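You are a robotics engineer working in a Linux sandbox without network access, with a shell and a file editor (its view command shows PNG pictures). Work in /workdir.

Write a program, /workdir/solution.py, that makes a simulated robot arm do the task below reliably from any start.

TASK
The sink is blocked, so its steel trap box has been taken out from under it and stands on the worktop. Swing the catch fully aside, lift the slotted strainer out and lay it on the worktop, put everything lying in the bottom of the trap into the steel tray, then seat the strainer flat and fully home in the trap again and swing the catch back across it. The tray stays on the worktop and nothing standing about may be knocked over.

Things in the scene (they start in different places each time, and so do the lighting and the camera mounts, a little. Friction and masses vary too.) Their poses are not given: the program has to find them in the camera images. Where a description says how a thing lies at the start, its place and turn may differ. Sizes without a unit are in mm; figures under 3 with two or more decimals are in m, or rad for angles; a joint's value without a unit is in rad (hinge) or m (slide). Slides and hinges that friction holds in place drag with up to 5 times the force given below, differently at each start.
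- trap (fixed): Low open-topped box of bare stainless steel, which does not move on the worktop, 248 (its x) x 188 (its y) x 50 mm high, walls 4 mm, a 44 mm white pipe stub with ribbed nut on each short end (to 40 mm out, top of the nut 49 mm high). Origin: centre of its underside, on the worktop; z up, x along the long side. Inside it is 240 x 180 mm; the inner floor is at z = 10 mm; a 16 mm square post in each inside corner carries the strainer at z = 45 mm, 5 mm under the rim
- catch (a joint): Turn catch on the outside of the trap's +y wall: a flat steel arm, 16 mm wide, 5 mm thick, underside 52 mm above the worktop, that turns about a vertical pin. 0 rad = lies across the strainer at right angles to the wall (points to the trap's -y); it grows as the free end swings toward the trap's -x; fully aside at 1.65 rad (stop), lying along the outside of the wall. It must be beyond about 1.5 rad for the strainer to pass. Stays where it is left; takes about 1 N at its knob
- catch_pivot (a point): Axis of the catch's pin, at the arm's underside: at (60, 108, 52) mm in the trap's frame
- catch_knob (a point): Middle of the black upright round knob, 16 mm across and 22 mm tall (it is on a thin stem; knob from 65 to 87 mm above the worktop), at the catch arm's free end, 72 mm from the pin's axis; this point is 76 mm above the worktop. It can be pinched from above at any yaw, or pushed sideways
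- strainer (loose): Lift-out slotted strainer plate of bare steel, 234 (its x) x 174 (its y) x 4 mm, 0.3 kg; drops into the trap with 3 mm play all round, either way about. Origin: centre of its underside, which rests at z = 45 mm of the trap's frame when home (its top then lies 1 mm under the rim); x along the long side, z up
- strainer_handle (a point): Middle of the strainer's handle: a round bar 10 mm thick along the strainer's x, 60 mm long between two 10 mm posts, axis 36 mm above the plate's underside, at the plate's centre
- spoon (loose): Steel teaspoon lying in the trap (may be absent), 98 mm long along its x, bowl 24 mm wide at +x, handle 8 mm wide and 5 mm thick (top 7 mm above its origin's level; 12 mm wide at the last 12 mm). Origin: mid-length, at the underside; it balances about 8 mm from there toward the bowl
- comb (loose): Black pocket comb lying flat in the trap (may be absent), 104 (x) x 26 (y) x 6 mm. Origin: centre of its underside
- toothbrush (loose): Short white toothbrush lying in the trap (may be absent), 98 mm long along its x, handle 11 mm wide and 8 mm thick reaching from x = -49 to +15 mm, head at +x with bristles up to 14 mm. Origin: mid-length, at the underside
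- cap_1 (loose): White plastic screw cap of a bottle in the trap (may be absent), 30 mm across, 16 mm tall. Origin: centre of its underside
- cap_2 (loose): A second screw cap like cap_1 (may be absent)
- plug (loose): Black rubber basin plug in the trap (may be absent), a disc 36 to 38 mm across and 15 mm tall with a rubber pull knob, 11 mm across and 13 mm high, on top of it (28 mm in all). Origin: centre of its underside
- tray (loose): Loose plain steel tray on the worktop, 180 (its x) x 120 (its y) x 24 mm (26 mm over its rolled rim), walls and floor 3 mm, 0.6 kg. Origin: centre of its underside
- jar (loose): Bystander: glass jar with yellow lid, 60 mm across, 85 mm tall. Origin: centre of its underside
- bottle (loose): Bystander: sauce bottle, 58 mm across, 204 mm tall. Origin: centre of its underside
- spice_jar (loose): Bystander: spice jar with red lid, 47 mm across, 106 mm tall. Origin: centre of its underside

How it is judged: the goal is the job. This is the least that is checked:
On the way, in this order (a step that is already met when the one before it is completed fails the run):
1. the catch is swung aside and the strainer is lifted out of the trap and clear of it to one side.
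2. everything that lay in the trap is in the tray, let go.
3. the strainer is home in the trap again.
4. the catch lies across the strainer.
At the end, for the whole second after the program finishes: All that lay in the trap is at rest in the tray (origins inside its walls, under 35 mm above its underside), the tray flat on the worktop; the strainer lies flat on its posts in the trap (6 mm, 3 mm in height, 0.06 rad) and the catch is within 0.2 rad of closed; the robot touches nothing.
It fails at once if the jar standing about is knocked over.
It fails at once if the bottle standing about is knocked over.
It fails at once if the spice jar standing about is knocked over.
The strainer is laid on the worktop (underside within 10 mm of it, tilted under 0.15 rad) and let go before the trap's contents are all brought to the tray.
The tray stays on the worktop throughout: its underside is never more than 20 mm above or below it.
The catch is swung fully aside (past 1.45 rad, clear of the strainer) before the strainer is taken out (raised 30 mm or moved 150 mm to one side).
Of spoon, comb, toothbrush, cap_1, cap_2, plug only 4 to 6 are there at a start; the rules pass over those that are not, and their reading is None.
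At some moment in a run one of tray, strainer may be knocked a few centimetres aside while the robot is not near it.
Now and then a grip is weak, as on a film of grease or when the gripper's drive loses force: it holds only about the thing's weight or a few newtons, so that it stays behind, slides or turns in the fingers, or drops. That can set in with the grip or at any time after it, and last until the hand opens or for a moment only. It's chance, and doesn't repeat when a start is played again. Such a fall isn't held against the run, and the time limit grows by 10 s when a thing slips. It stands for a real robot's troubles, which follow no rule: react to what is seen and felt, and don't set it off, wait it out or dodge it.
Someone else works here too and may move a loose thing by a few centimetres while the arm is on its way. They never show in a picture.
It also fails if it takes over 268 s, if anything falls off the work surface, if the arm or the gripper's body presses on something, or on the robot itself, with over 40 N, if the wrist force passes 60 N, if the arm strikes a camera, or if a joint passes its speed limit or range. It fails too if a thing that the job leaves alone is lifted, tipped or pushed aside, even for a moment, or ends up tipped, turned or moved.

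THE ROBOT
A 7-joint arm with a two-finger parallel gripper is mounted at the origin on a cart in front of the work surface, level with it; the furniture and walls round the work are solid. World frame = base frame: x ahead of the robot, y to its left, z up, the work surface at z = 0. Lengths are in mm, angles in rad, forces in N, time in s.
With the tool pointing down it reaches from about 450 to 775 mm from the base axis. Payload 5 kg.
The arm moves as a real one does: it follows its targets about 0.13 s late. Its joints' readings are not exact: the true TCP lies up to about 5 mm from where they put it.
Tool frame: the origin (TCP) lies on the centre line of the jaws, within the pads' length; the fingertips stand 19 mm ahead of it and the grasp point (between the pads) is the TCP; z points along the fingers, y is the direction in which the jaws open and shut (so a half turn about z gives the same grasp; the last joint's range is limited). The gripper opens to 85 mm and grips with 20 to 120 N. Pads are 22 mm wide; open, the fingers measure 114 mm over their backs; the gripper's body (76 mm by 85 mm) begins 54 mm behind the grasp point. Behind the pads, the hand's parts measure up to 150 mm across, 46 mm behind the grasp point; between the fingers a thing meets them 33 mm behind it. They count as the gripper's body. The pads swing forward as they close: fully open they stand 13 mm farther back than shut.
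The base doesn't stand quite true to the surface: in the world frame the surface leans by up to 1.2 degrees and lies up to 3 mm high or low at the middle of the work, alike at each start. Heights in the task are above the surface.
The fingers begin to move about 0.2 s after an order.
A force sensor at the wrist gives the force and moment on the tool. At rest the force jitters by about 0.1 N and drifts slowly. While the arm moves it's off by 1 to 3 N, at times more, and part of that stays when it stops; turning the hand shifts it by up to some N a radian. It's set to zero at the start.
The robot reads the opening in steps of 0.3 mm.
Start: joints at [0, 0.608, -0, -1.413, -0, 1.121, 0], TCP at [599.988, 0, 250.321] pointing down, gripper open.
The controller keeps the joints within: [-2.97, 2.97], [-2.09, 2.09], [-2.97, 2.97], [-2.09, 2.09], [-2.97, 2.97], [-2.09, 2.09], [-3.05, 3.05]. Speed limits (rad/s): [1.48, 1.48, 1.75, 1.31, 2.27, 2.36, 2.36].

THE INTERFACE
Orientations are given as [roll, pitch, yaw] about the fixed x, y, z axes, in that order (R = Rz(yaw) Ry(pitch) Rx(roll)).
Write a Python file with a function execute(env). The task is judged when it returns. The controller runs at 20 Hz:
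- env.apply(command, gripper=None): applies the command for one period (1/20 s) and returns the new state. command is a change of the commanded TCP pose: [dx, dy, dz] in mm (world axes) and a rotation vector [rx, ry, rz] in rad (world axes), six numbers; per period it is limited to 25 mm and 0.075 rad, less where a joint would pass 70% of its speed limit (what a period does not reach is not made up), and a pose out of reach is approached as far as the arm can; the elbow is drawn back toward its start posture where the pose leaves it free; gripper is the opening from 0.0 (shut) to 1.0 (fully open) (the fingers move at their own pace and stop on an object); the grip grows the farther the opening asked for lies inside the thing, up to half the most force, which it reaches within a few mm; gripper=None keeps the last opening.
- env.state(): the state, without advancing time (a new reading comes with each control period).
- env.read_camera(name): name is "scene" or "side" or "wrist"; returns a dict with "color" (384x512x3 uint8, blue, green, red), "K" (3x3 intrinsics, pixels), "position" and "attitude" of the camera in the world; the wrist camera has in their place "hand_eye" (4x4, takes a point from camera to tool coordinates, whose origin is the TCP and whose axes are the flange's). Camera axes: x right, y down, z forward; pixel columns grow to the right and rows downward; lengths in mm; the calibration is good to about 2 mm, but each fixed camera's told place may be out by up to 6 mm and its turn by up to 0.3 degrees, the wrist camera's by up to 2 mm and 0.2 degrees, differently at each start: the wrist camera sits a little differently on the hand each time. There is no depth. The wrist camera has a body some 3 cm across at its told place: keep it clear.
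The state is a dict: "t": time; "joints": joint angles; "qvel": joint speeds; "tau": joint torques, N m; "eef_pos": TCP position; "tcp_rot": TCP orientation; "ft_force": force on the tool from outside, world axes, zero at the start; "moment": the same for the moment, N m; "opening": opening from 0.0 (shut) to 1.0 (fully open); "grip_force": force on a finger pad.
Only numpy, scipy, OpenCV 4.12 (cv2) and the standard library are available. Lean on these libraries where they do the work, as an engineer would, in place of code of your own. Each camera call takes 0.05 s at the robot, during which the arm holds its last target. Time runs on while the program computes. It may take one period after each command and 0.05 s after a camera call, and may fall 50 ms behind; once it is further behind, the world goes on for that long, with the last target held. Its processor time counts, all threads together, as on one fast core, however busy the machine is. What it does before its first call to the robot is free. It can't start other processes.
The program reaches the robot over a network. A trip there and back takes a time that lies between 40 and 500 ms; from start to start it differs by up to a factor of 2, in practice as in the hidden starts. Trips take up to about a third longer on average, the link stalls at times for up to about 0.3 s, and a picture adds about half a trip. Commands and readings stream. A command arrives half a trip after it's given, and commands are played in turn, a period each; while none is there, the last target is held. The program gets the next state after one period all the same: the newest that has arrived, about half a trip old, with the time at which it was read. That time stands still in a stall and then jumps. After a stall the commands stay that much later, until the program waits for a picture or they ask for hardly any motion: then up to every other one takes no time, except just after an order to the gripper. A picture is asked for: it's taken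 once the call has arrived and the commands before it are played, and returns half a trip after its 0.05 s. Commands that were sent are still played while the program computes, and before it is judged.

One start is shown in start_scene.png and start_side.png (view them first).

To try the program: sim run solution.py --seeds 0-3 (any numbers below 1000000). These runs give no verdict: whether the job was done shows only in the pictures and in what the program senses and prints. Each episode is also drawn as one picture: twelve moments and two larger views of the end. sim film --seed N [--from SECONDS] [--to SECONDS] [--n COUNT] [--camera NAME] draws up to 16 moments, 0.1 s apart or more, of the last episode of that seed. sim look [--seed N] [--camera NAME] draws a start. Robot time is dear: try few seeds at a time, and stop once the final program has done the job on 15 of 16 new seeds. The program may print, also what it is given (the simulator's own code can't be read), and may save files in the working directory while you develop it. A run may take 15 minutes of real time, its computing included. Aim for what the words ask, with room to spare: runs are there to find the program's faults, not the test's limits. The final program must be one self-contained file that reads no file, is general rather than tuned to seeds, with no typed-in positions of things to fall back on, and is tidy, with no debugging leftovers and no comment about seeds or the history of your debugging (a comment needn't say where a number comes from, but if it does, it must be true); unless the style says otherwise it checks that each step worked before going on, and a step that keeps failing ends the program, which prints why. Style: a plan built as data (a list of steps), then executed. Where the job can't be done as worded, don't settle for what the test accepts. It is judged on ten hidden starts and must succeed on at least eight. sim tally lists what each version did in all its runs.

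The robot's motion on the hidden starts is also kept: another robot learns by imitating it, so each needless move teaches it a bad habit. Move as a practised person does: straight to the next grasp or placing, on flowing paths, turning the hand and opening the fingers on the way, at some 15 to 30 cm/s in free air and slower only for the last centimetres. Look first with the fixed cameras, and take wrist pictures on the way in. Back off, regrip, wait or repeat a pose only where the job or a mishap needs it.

View /workdir/start_scene.png

View /workdir/start_side.png

```bash
cd /workdir; ls -la; sim --help; sim run --help; sim look --help; sim film --help; nproc; python3 -c "import sys,numpy,scipy,cv2;print(sys.version,numpy.__version__,scipy.__version__,cv2.__version__)"
```

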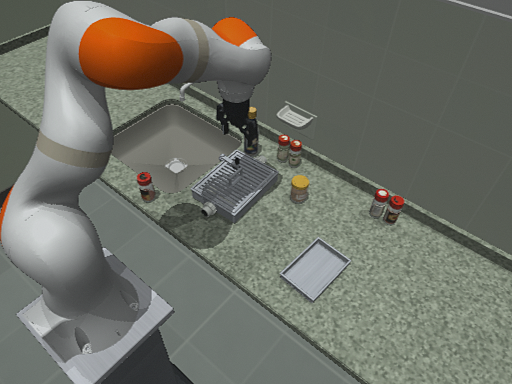

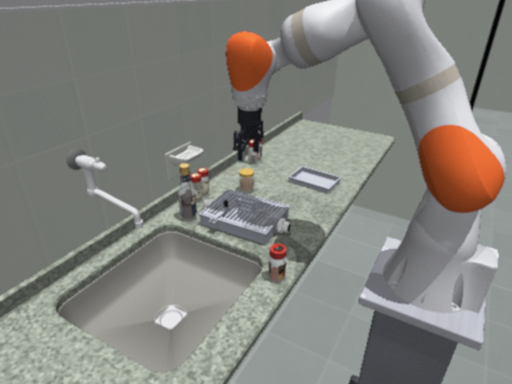

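```text
total 580
drwxr-xr-x  3 agent agent   4096 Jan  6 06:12 .
drwxr-xr-x 23 root  root    4096 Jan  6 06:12 ..
drwxr-xr-x  2 agent agent   4096 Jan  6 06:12 pics
-rw-r--r--  1 agent agent 314466 Jan  1  1970 start_scene.png
-rw-r--r--  1 agent agent 263591 Jan  1  1970 start_side.png
usage: sim [-h] {run,look,film,tally} ...

positional arguments:
  {run,look,film,tally}

options:
  -h, --help            show this help message and exit
usage: sim run [-h] [--seeds SEEDS] [--film] program

positional arguments:
  program

options:
  -h, --help     show this help message and exit
  --seeds SEEDS
  --film
usage: sim look [-h] [--seed SEED] [--camera CAMERA]

options:
  -h, --help       show this help message and exit
  --seed SEED
  --camera CAMERA
usage: sim film [-h] [--seed SEED] [--from START] [--to STOP] [--n N]
                [--camera CAMERA]

options:
  -h, --help       show this help message and exit
  --seed SEED
  --from START
  --to STOP
  --n N
  --camera CAMERA
4
3.13.15 (main, Aug  5 2026, 12:25:43) [GCC 15.3.0] 2.3.5 1.16.1 4.12.0
```

```bash
cd /workdir; for s in 0 1 2 3; do sim look --seed $s; done; sim look --seed 0 --camera wrist; ls -la pics; sim tally
```

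```text
picture: /workdir/pics/look_1.png
picture: /workdir/pics/look_2.png
picture: /workdir/pics/look_3.png
picture: /workdir/pics/look_4.png
picture: /workdir/pics/look_5.png
total 1588
drwxr-xr-x 2 agent agent   4096 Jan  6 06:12 .
drwxr-xr-x 3 agent agent   4096 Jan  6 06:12 ..
-rw-r--r-- 1 agent agent 308208 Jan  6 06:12 look_1.png
-rw-r--r-- 1 agent agent 315143 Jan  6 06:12 look_2.png
-rw-r--r-- 1 agent agent 320615 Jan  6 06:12 look_3.png
-rw-r--r-- 1 agent agent 313480 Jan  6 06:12 look_4.png
-rw-r--r-- 1 agent agent 352095 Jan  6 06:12 look_5.png
no runs yet
```

View /workdir/pics/look_1.png

View /workdir/pics/look_2.png

View /workdir/pics/look_3.png

View /workdir/pics/look_5.png

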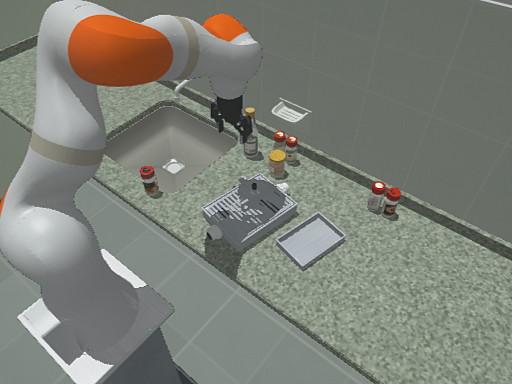

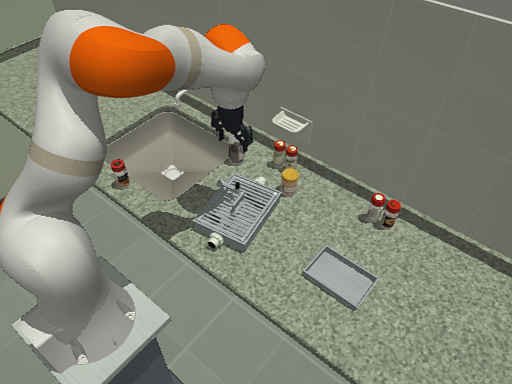

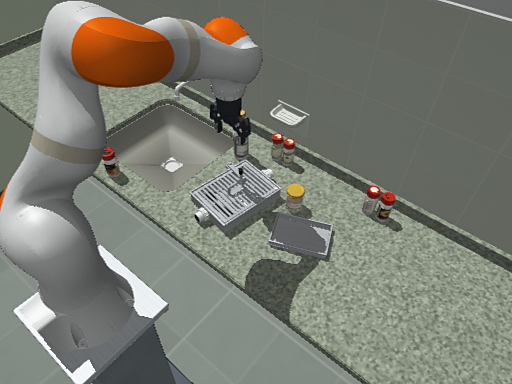

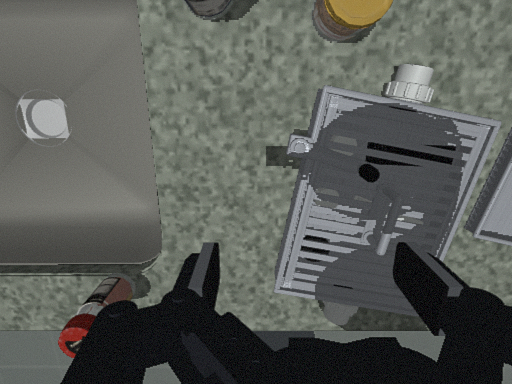

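```bash
cd /workdir; mkdir -p dev/looks; for s in $(seq 0 23); do for c in scene side wrist; do f=$(sim look --seed $s --camera $c | awk '{print $2}'); mv $f dev/looks/${c}_$s.png; done; done; cat > dev/mont.py <<'E'
import cv2,sys,numpy as np
def mont(files,cols,out,scale=1,crop=None):
    ims=[]
    for f in files:
        im=cv2.imread(f) if isinstance(f,str) else f
        if crop: im=im[crop[1]:crop[3],crop[0]:crop[2]]
        ims.append(cv2.resize(im,None,fx=scale,fy=scale,interpolation=cv2.INTER_CUBIC))
    while len(ims)%cols: ims.append(ims[0]*0)
    cv2.imwrite(out,np.vstack([np.hstack(ims[i:i+cols]) for i in range(0,len(ims),cols)]))
E
cd dev; python3 -c "
from mont import *
mont([f'looks/scene_{s}.png' for s in range(24)],5,'m1.png',1,(70,80,450,350))
mont([f'looks/wrist_{s}.png' for s in range(16)],4,'m2.png',1)
mont([f'looks/side_{s}.png' for s in range(16)],4,'m3.png',1.5,(120,110,420,330))
"
```

View /workdir/dev/m1.png

View /workdir/dev/m2.png

View /workdir/dev/m3.png

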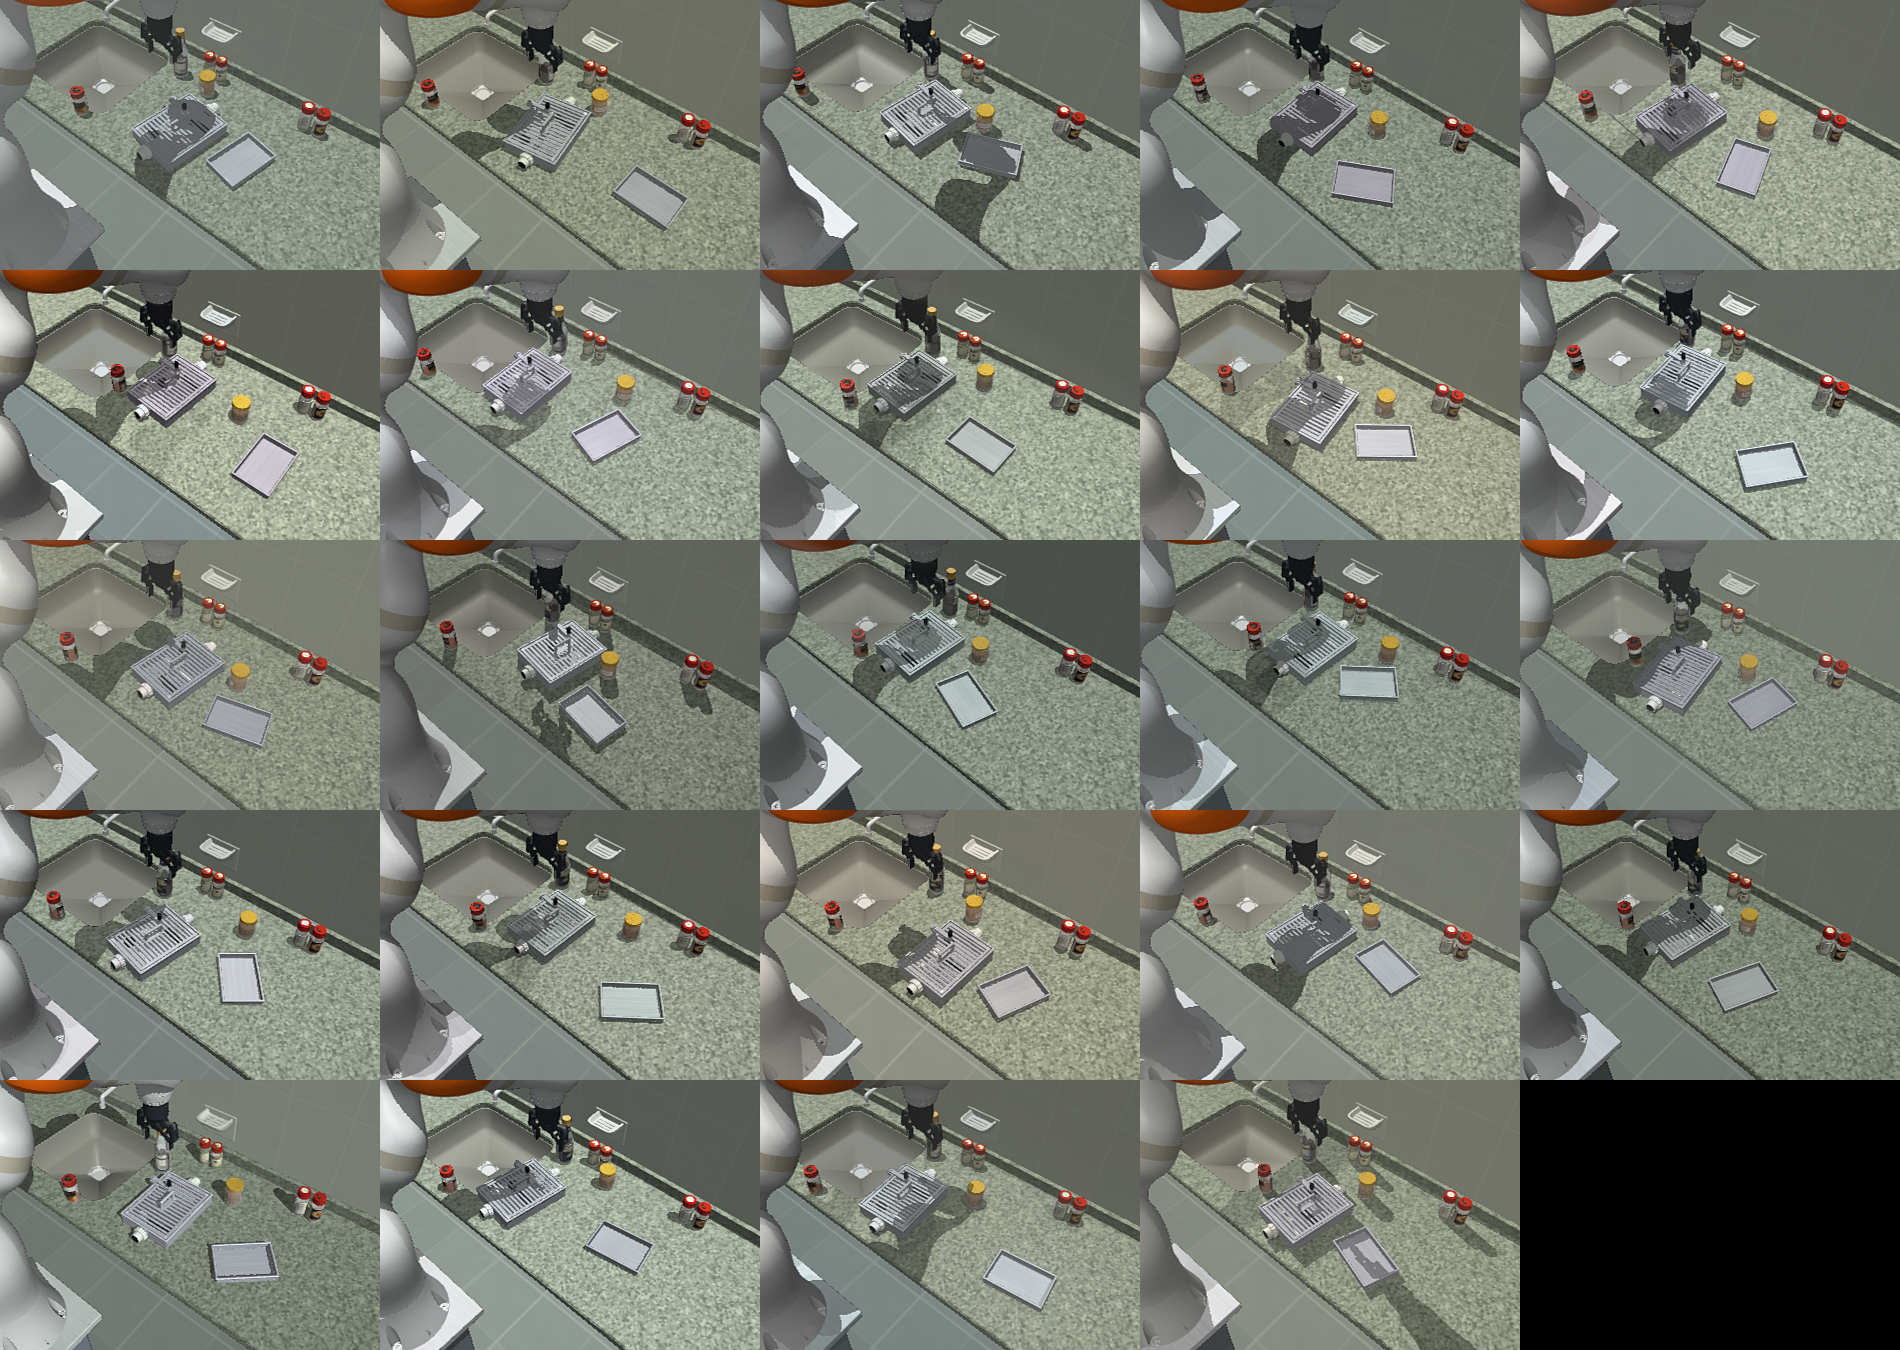

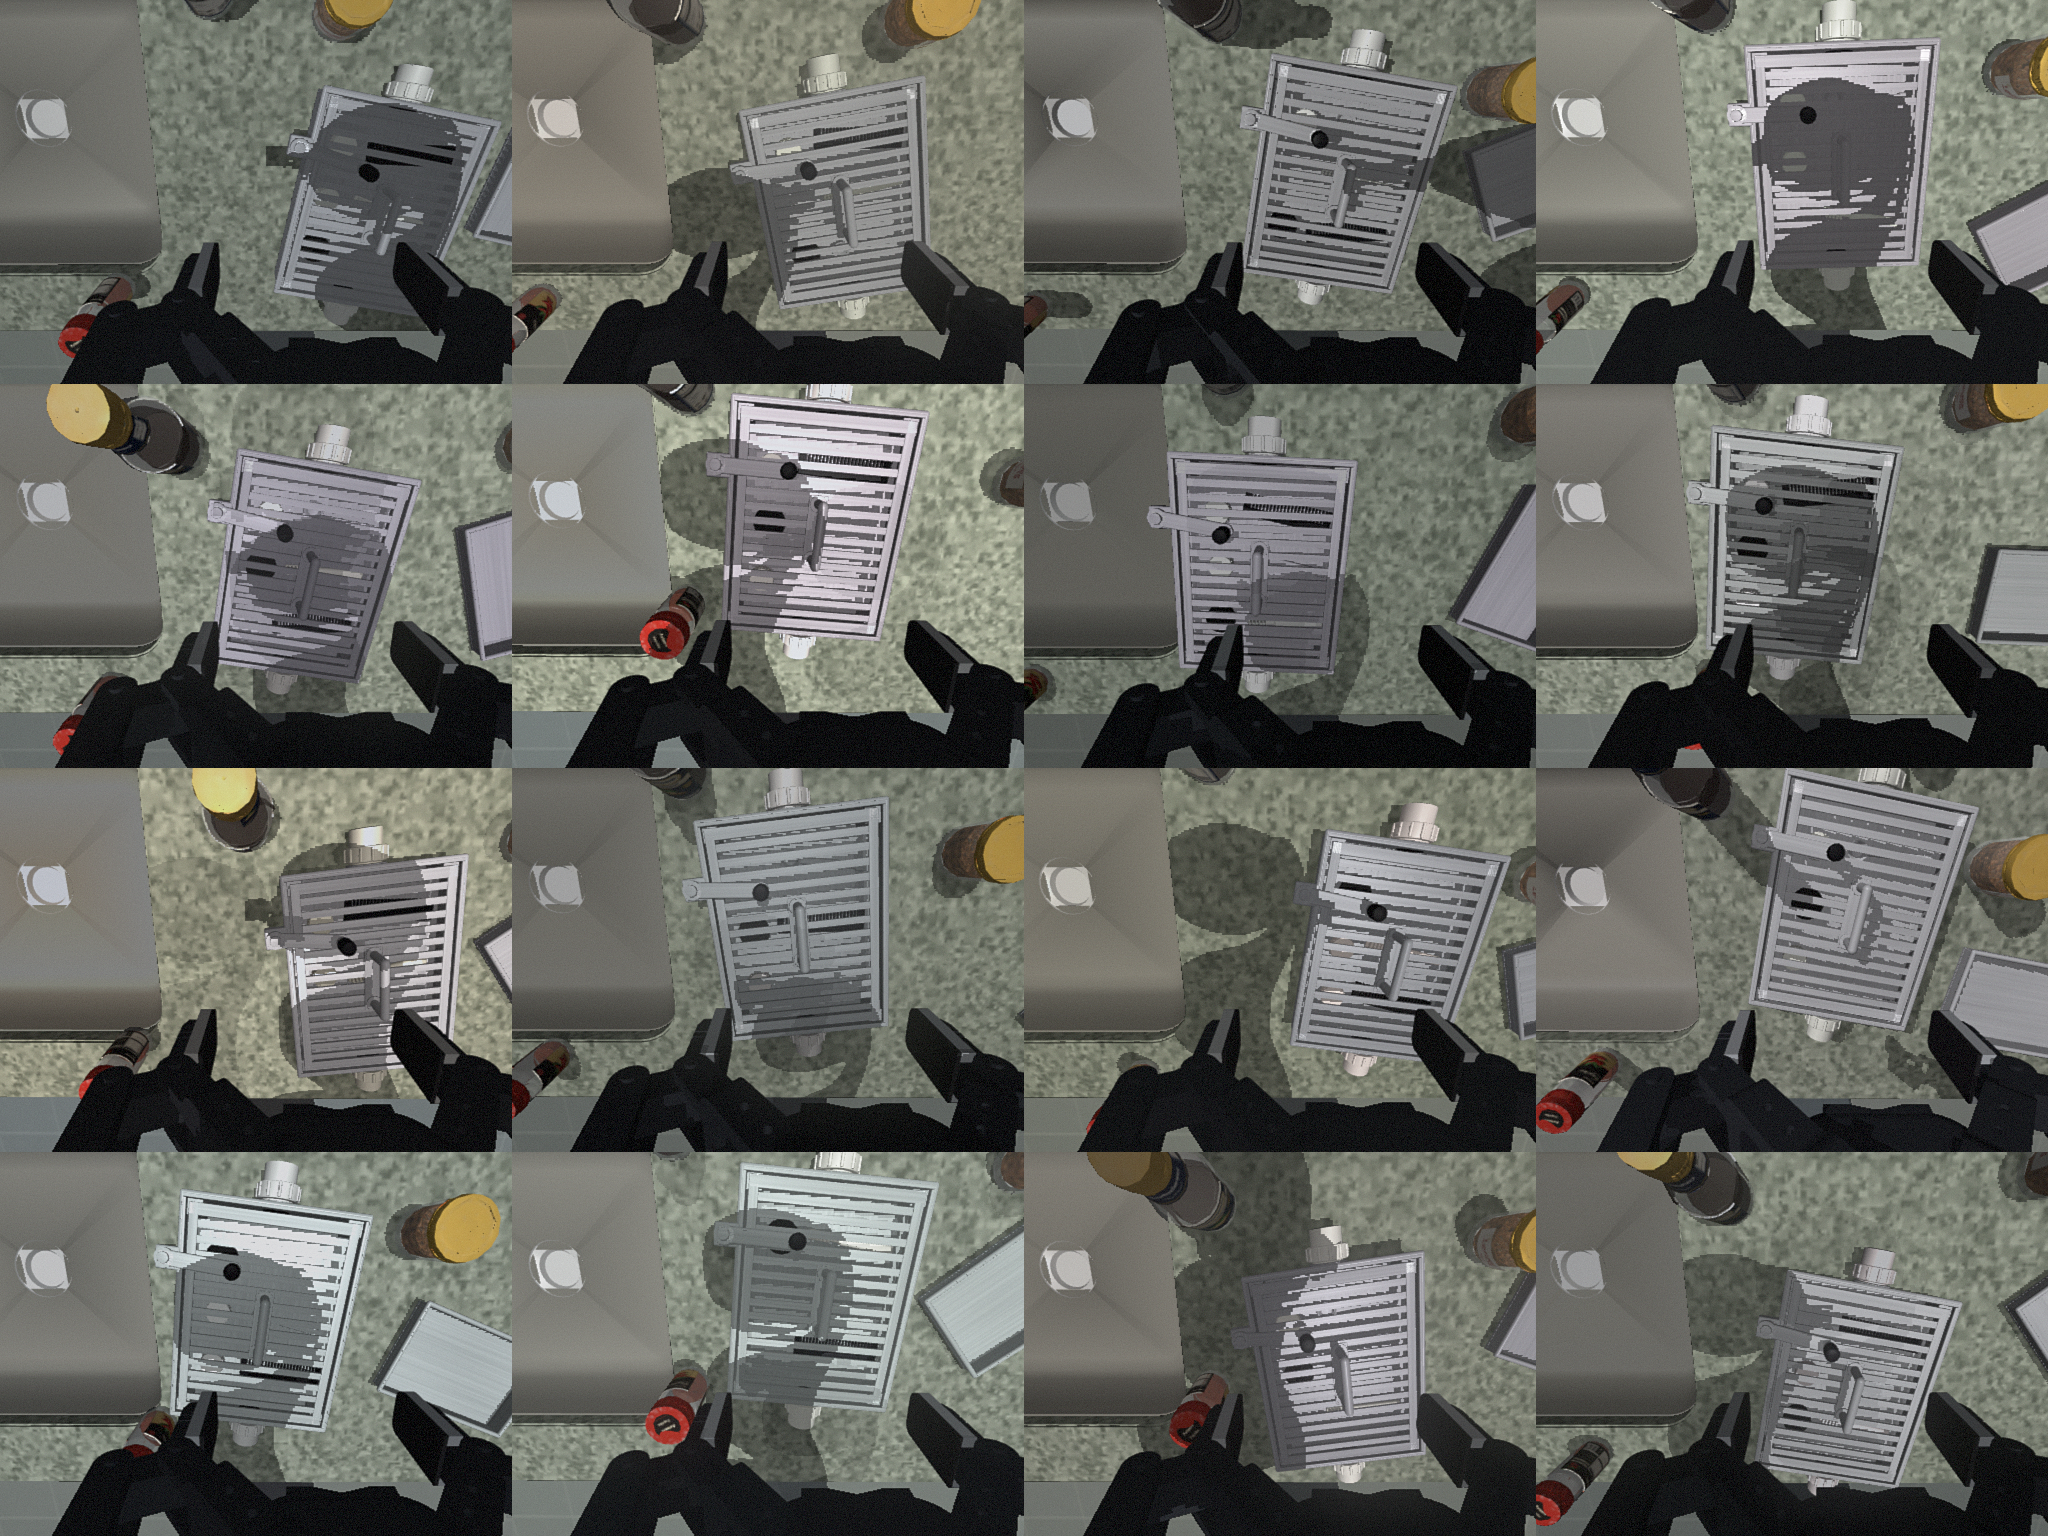

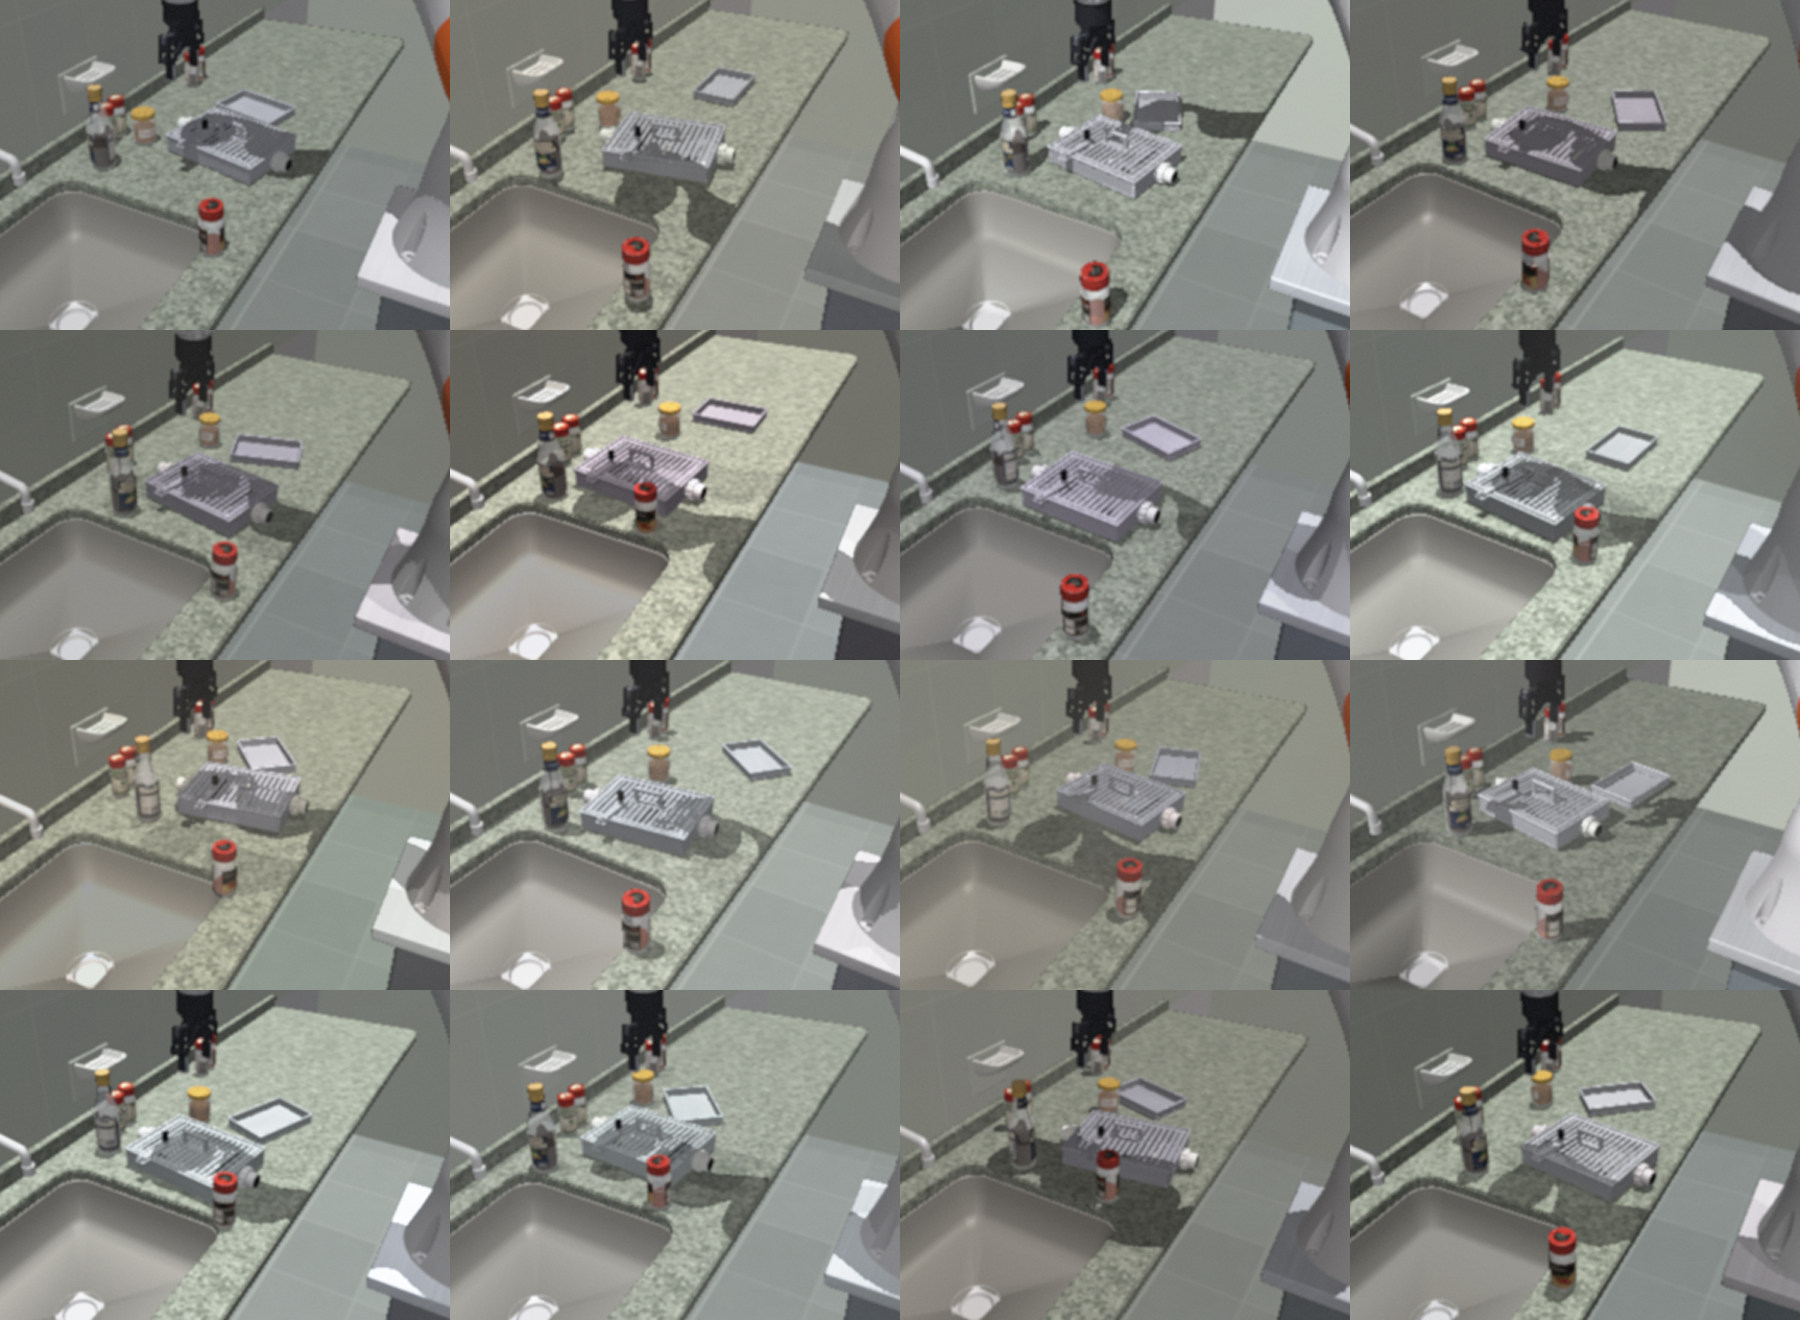

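```bash
cd /workdir; mkdir -p dev/data; cat > dev/probe.py <<'E'
import numpy as np, pickle, time, os
def execute(env):
    s=env.state(); d={'state':s}
    for c in ('scene','side','wrist'):
        d[c]=env.read_camera(c)
        print(c,{k:np.round(v,3).tolist() for k,v in d[c].items() if k!='color'}, env.state()['t'])
    print(s)
    n=len([f for f in os.listdir('/workdir/dev/data') if f.startswith('p_')])
    pickle.dump(d,open('/workdir/dev/data/p_%d_%d.pkl'%(n,os.getpid()),'wb'))
E
time sim run dev/probe.py --seeds 0-1; ls dev/data pics
```

```text
seed 0: ran (1.79 s)
  peaks (forces smoothed over 0.04 s; joint_speed as a share of its limit): {'wrist_N': 0.02, 'joint_speed': 0.0}
  printed:
    scene {'K': [[413.474, 0.0, 246.159], [0.0, 413.474, 192.349], [0.0, 0.0, 1.0]], 'position': [-123.581, -679.15, 1085.145], 'attitude': [-2.412, 0.025, -0.886]} 0.1167
    side {'K': [[376.228, 0.0, 262.897], [0.0, 376.228, 192.111], [0.0, 0.0, 1.0]], 'position': [13.49, 946.568, 708.431], 'attitude': [-2.065, -0.0, -2.65]} 0.2667
    wrist {'K': [[299.38, 0.0, 256.374], [0.0, 299.38, 185.524], [0.0, 0.0, 1.0]], 'hand_eye': [[0.0, -0.954, -0.3, 76.758], [1.0, 0.0, 0.0, -24.225], [-0.0, -0.3, 0.954, -123.593], [0.0, 0.0, 0.0, 1.0]]} 0.4583
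    {'t': 0.0, 'joints': array([-5.46308023e-06,  6.07797186e-01,  1.01487058e-05, -1.41319770e+00,
           -1.23108357e-07,  1.12058693e+00,  1.01869009e-05]), 'qvel': array([-0.00386069, -0.00153225, -0.00314901,  0.00012745,  0.00182486,
            0.00616858,  0.00060303]), 'tau': array([ 4.35825449e-01, -5.78742006e+01, -3.19989873e-01,  2.39859439e+01,
           -6.27202289e-01, -1.70912074e-02,  6.12074341e-03]), 'eef_pos': array([5.99992752e+02, 2.32537542e-03, 2.50323611e+02]), 'tcp_rot': array([-3.14158697e+00, -1.08341477e-05, -7.26531951e-06]), 'ft_force': array([0., 0., 0.]), 'moment': array([-0.00263328, -0.0017033 , -0.00396087]), 'grip_force': 0.0, 'opening': 1.001592505854801}
seed 1: ran (1.72 s)
  peaks (forces smoothed over 0.04 s; joint_speed as a share of its limit): {'wrist_N': 0.02, 'joint_speed': 0.0}
  printed:
    scene {'K': [[413.474, 0.0, 246.159], [0.0, 413.474, 192.349], [0.0, 0.0, 1.0]], 'position': [-107.381, -660.746, 1087.491], 'attitude': [-2.402, 0.005, -0.872]} 0.1083
    side {'K': [[376.228, 0.0, 262.897], [0.0, 376.228, 192.111], [0.0, 0.0, 1.0]], 'position': [31.335, 951.734, 731.394], 'attitude': [-2.085, -0.007, -2.667]} 0.2583
    wrist {'K': [[299.38, 0.0, 256.374], [0.0, 299.38, 185.524], [0.0, 0.0, 1.0]], 'hand_eye': [[0.0, -0.954, -0.3, 76.759], [1.0, 0.0, 0.0, -24.225], [-0.0, -0.3, 0.954, -123.594], [0.0, 0.0, 0.0, 1.0]]} 0.4
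    {'t': 0.0, 'joints': array([ 9.69046590e-07,  6.07803081e-01,  1.17853343e-06, -1.41320410e+00,
            1.69388842e-06,  1.12060395e+00, -2.52666754e-06]), 'qvel': array([-3.29601172e-03, -9.81679763e-05,  4.21833742e-03,  3.46806764e-03,
            2.30958270e-03,  3.23744984e-03,  1.70933560e-03]), 'tau': array([ 4.36717998e-01, -5.78675591e+01, -3.16797104e-01,  2.39938497e+01,
           -6.21286203e-01, -1.45404400e-02,  6.01675677e-03]), 'eef_pos': array([5.99984425e+02, 1.66333647e-03, 2.50317769e+02]), 'tcp_rot': array([-3.14159046e+00,  1.84763610e-05,  3.72611356e-06]), 'ft_force': array([0., 0., 0.]), 'moment': array([ 0.00390862, -0.00894275,  0.0026458 ]), 'grip_force': 0.0, 'opening': 1.001592505854801}
2 run
dev/data:
p_0_1816.pkl
p_1_1814.pkl

pics:
look_1.png
look_2.png
look_3.png
look_4.png
look_5.png

real	0m2.900s
user	0m0.026s
sys	0m0.009s
```

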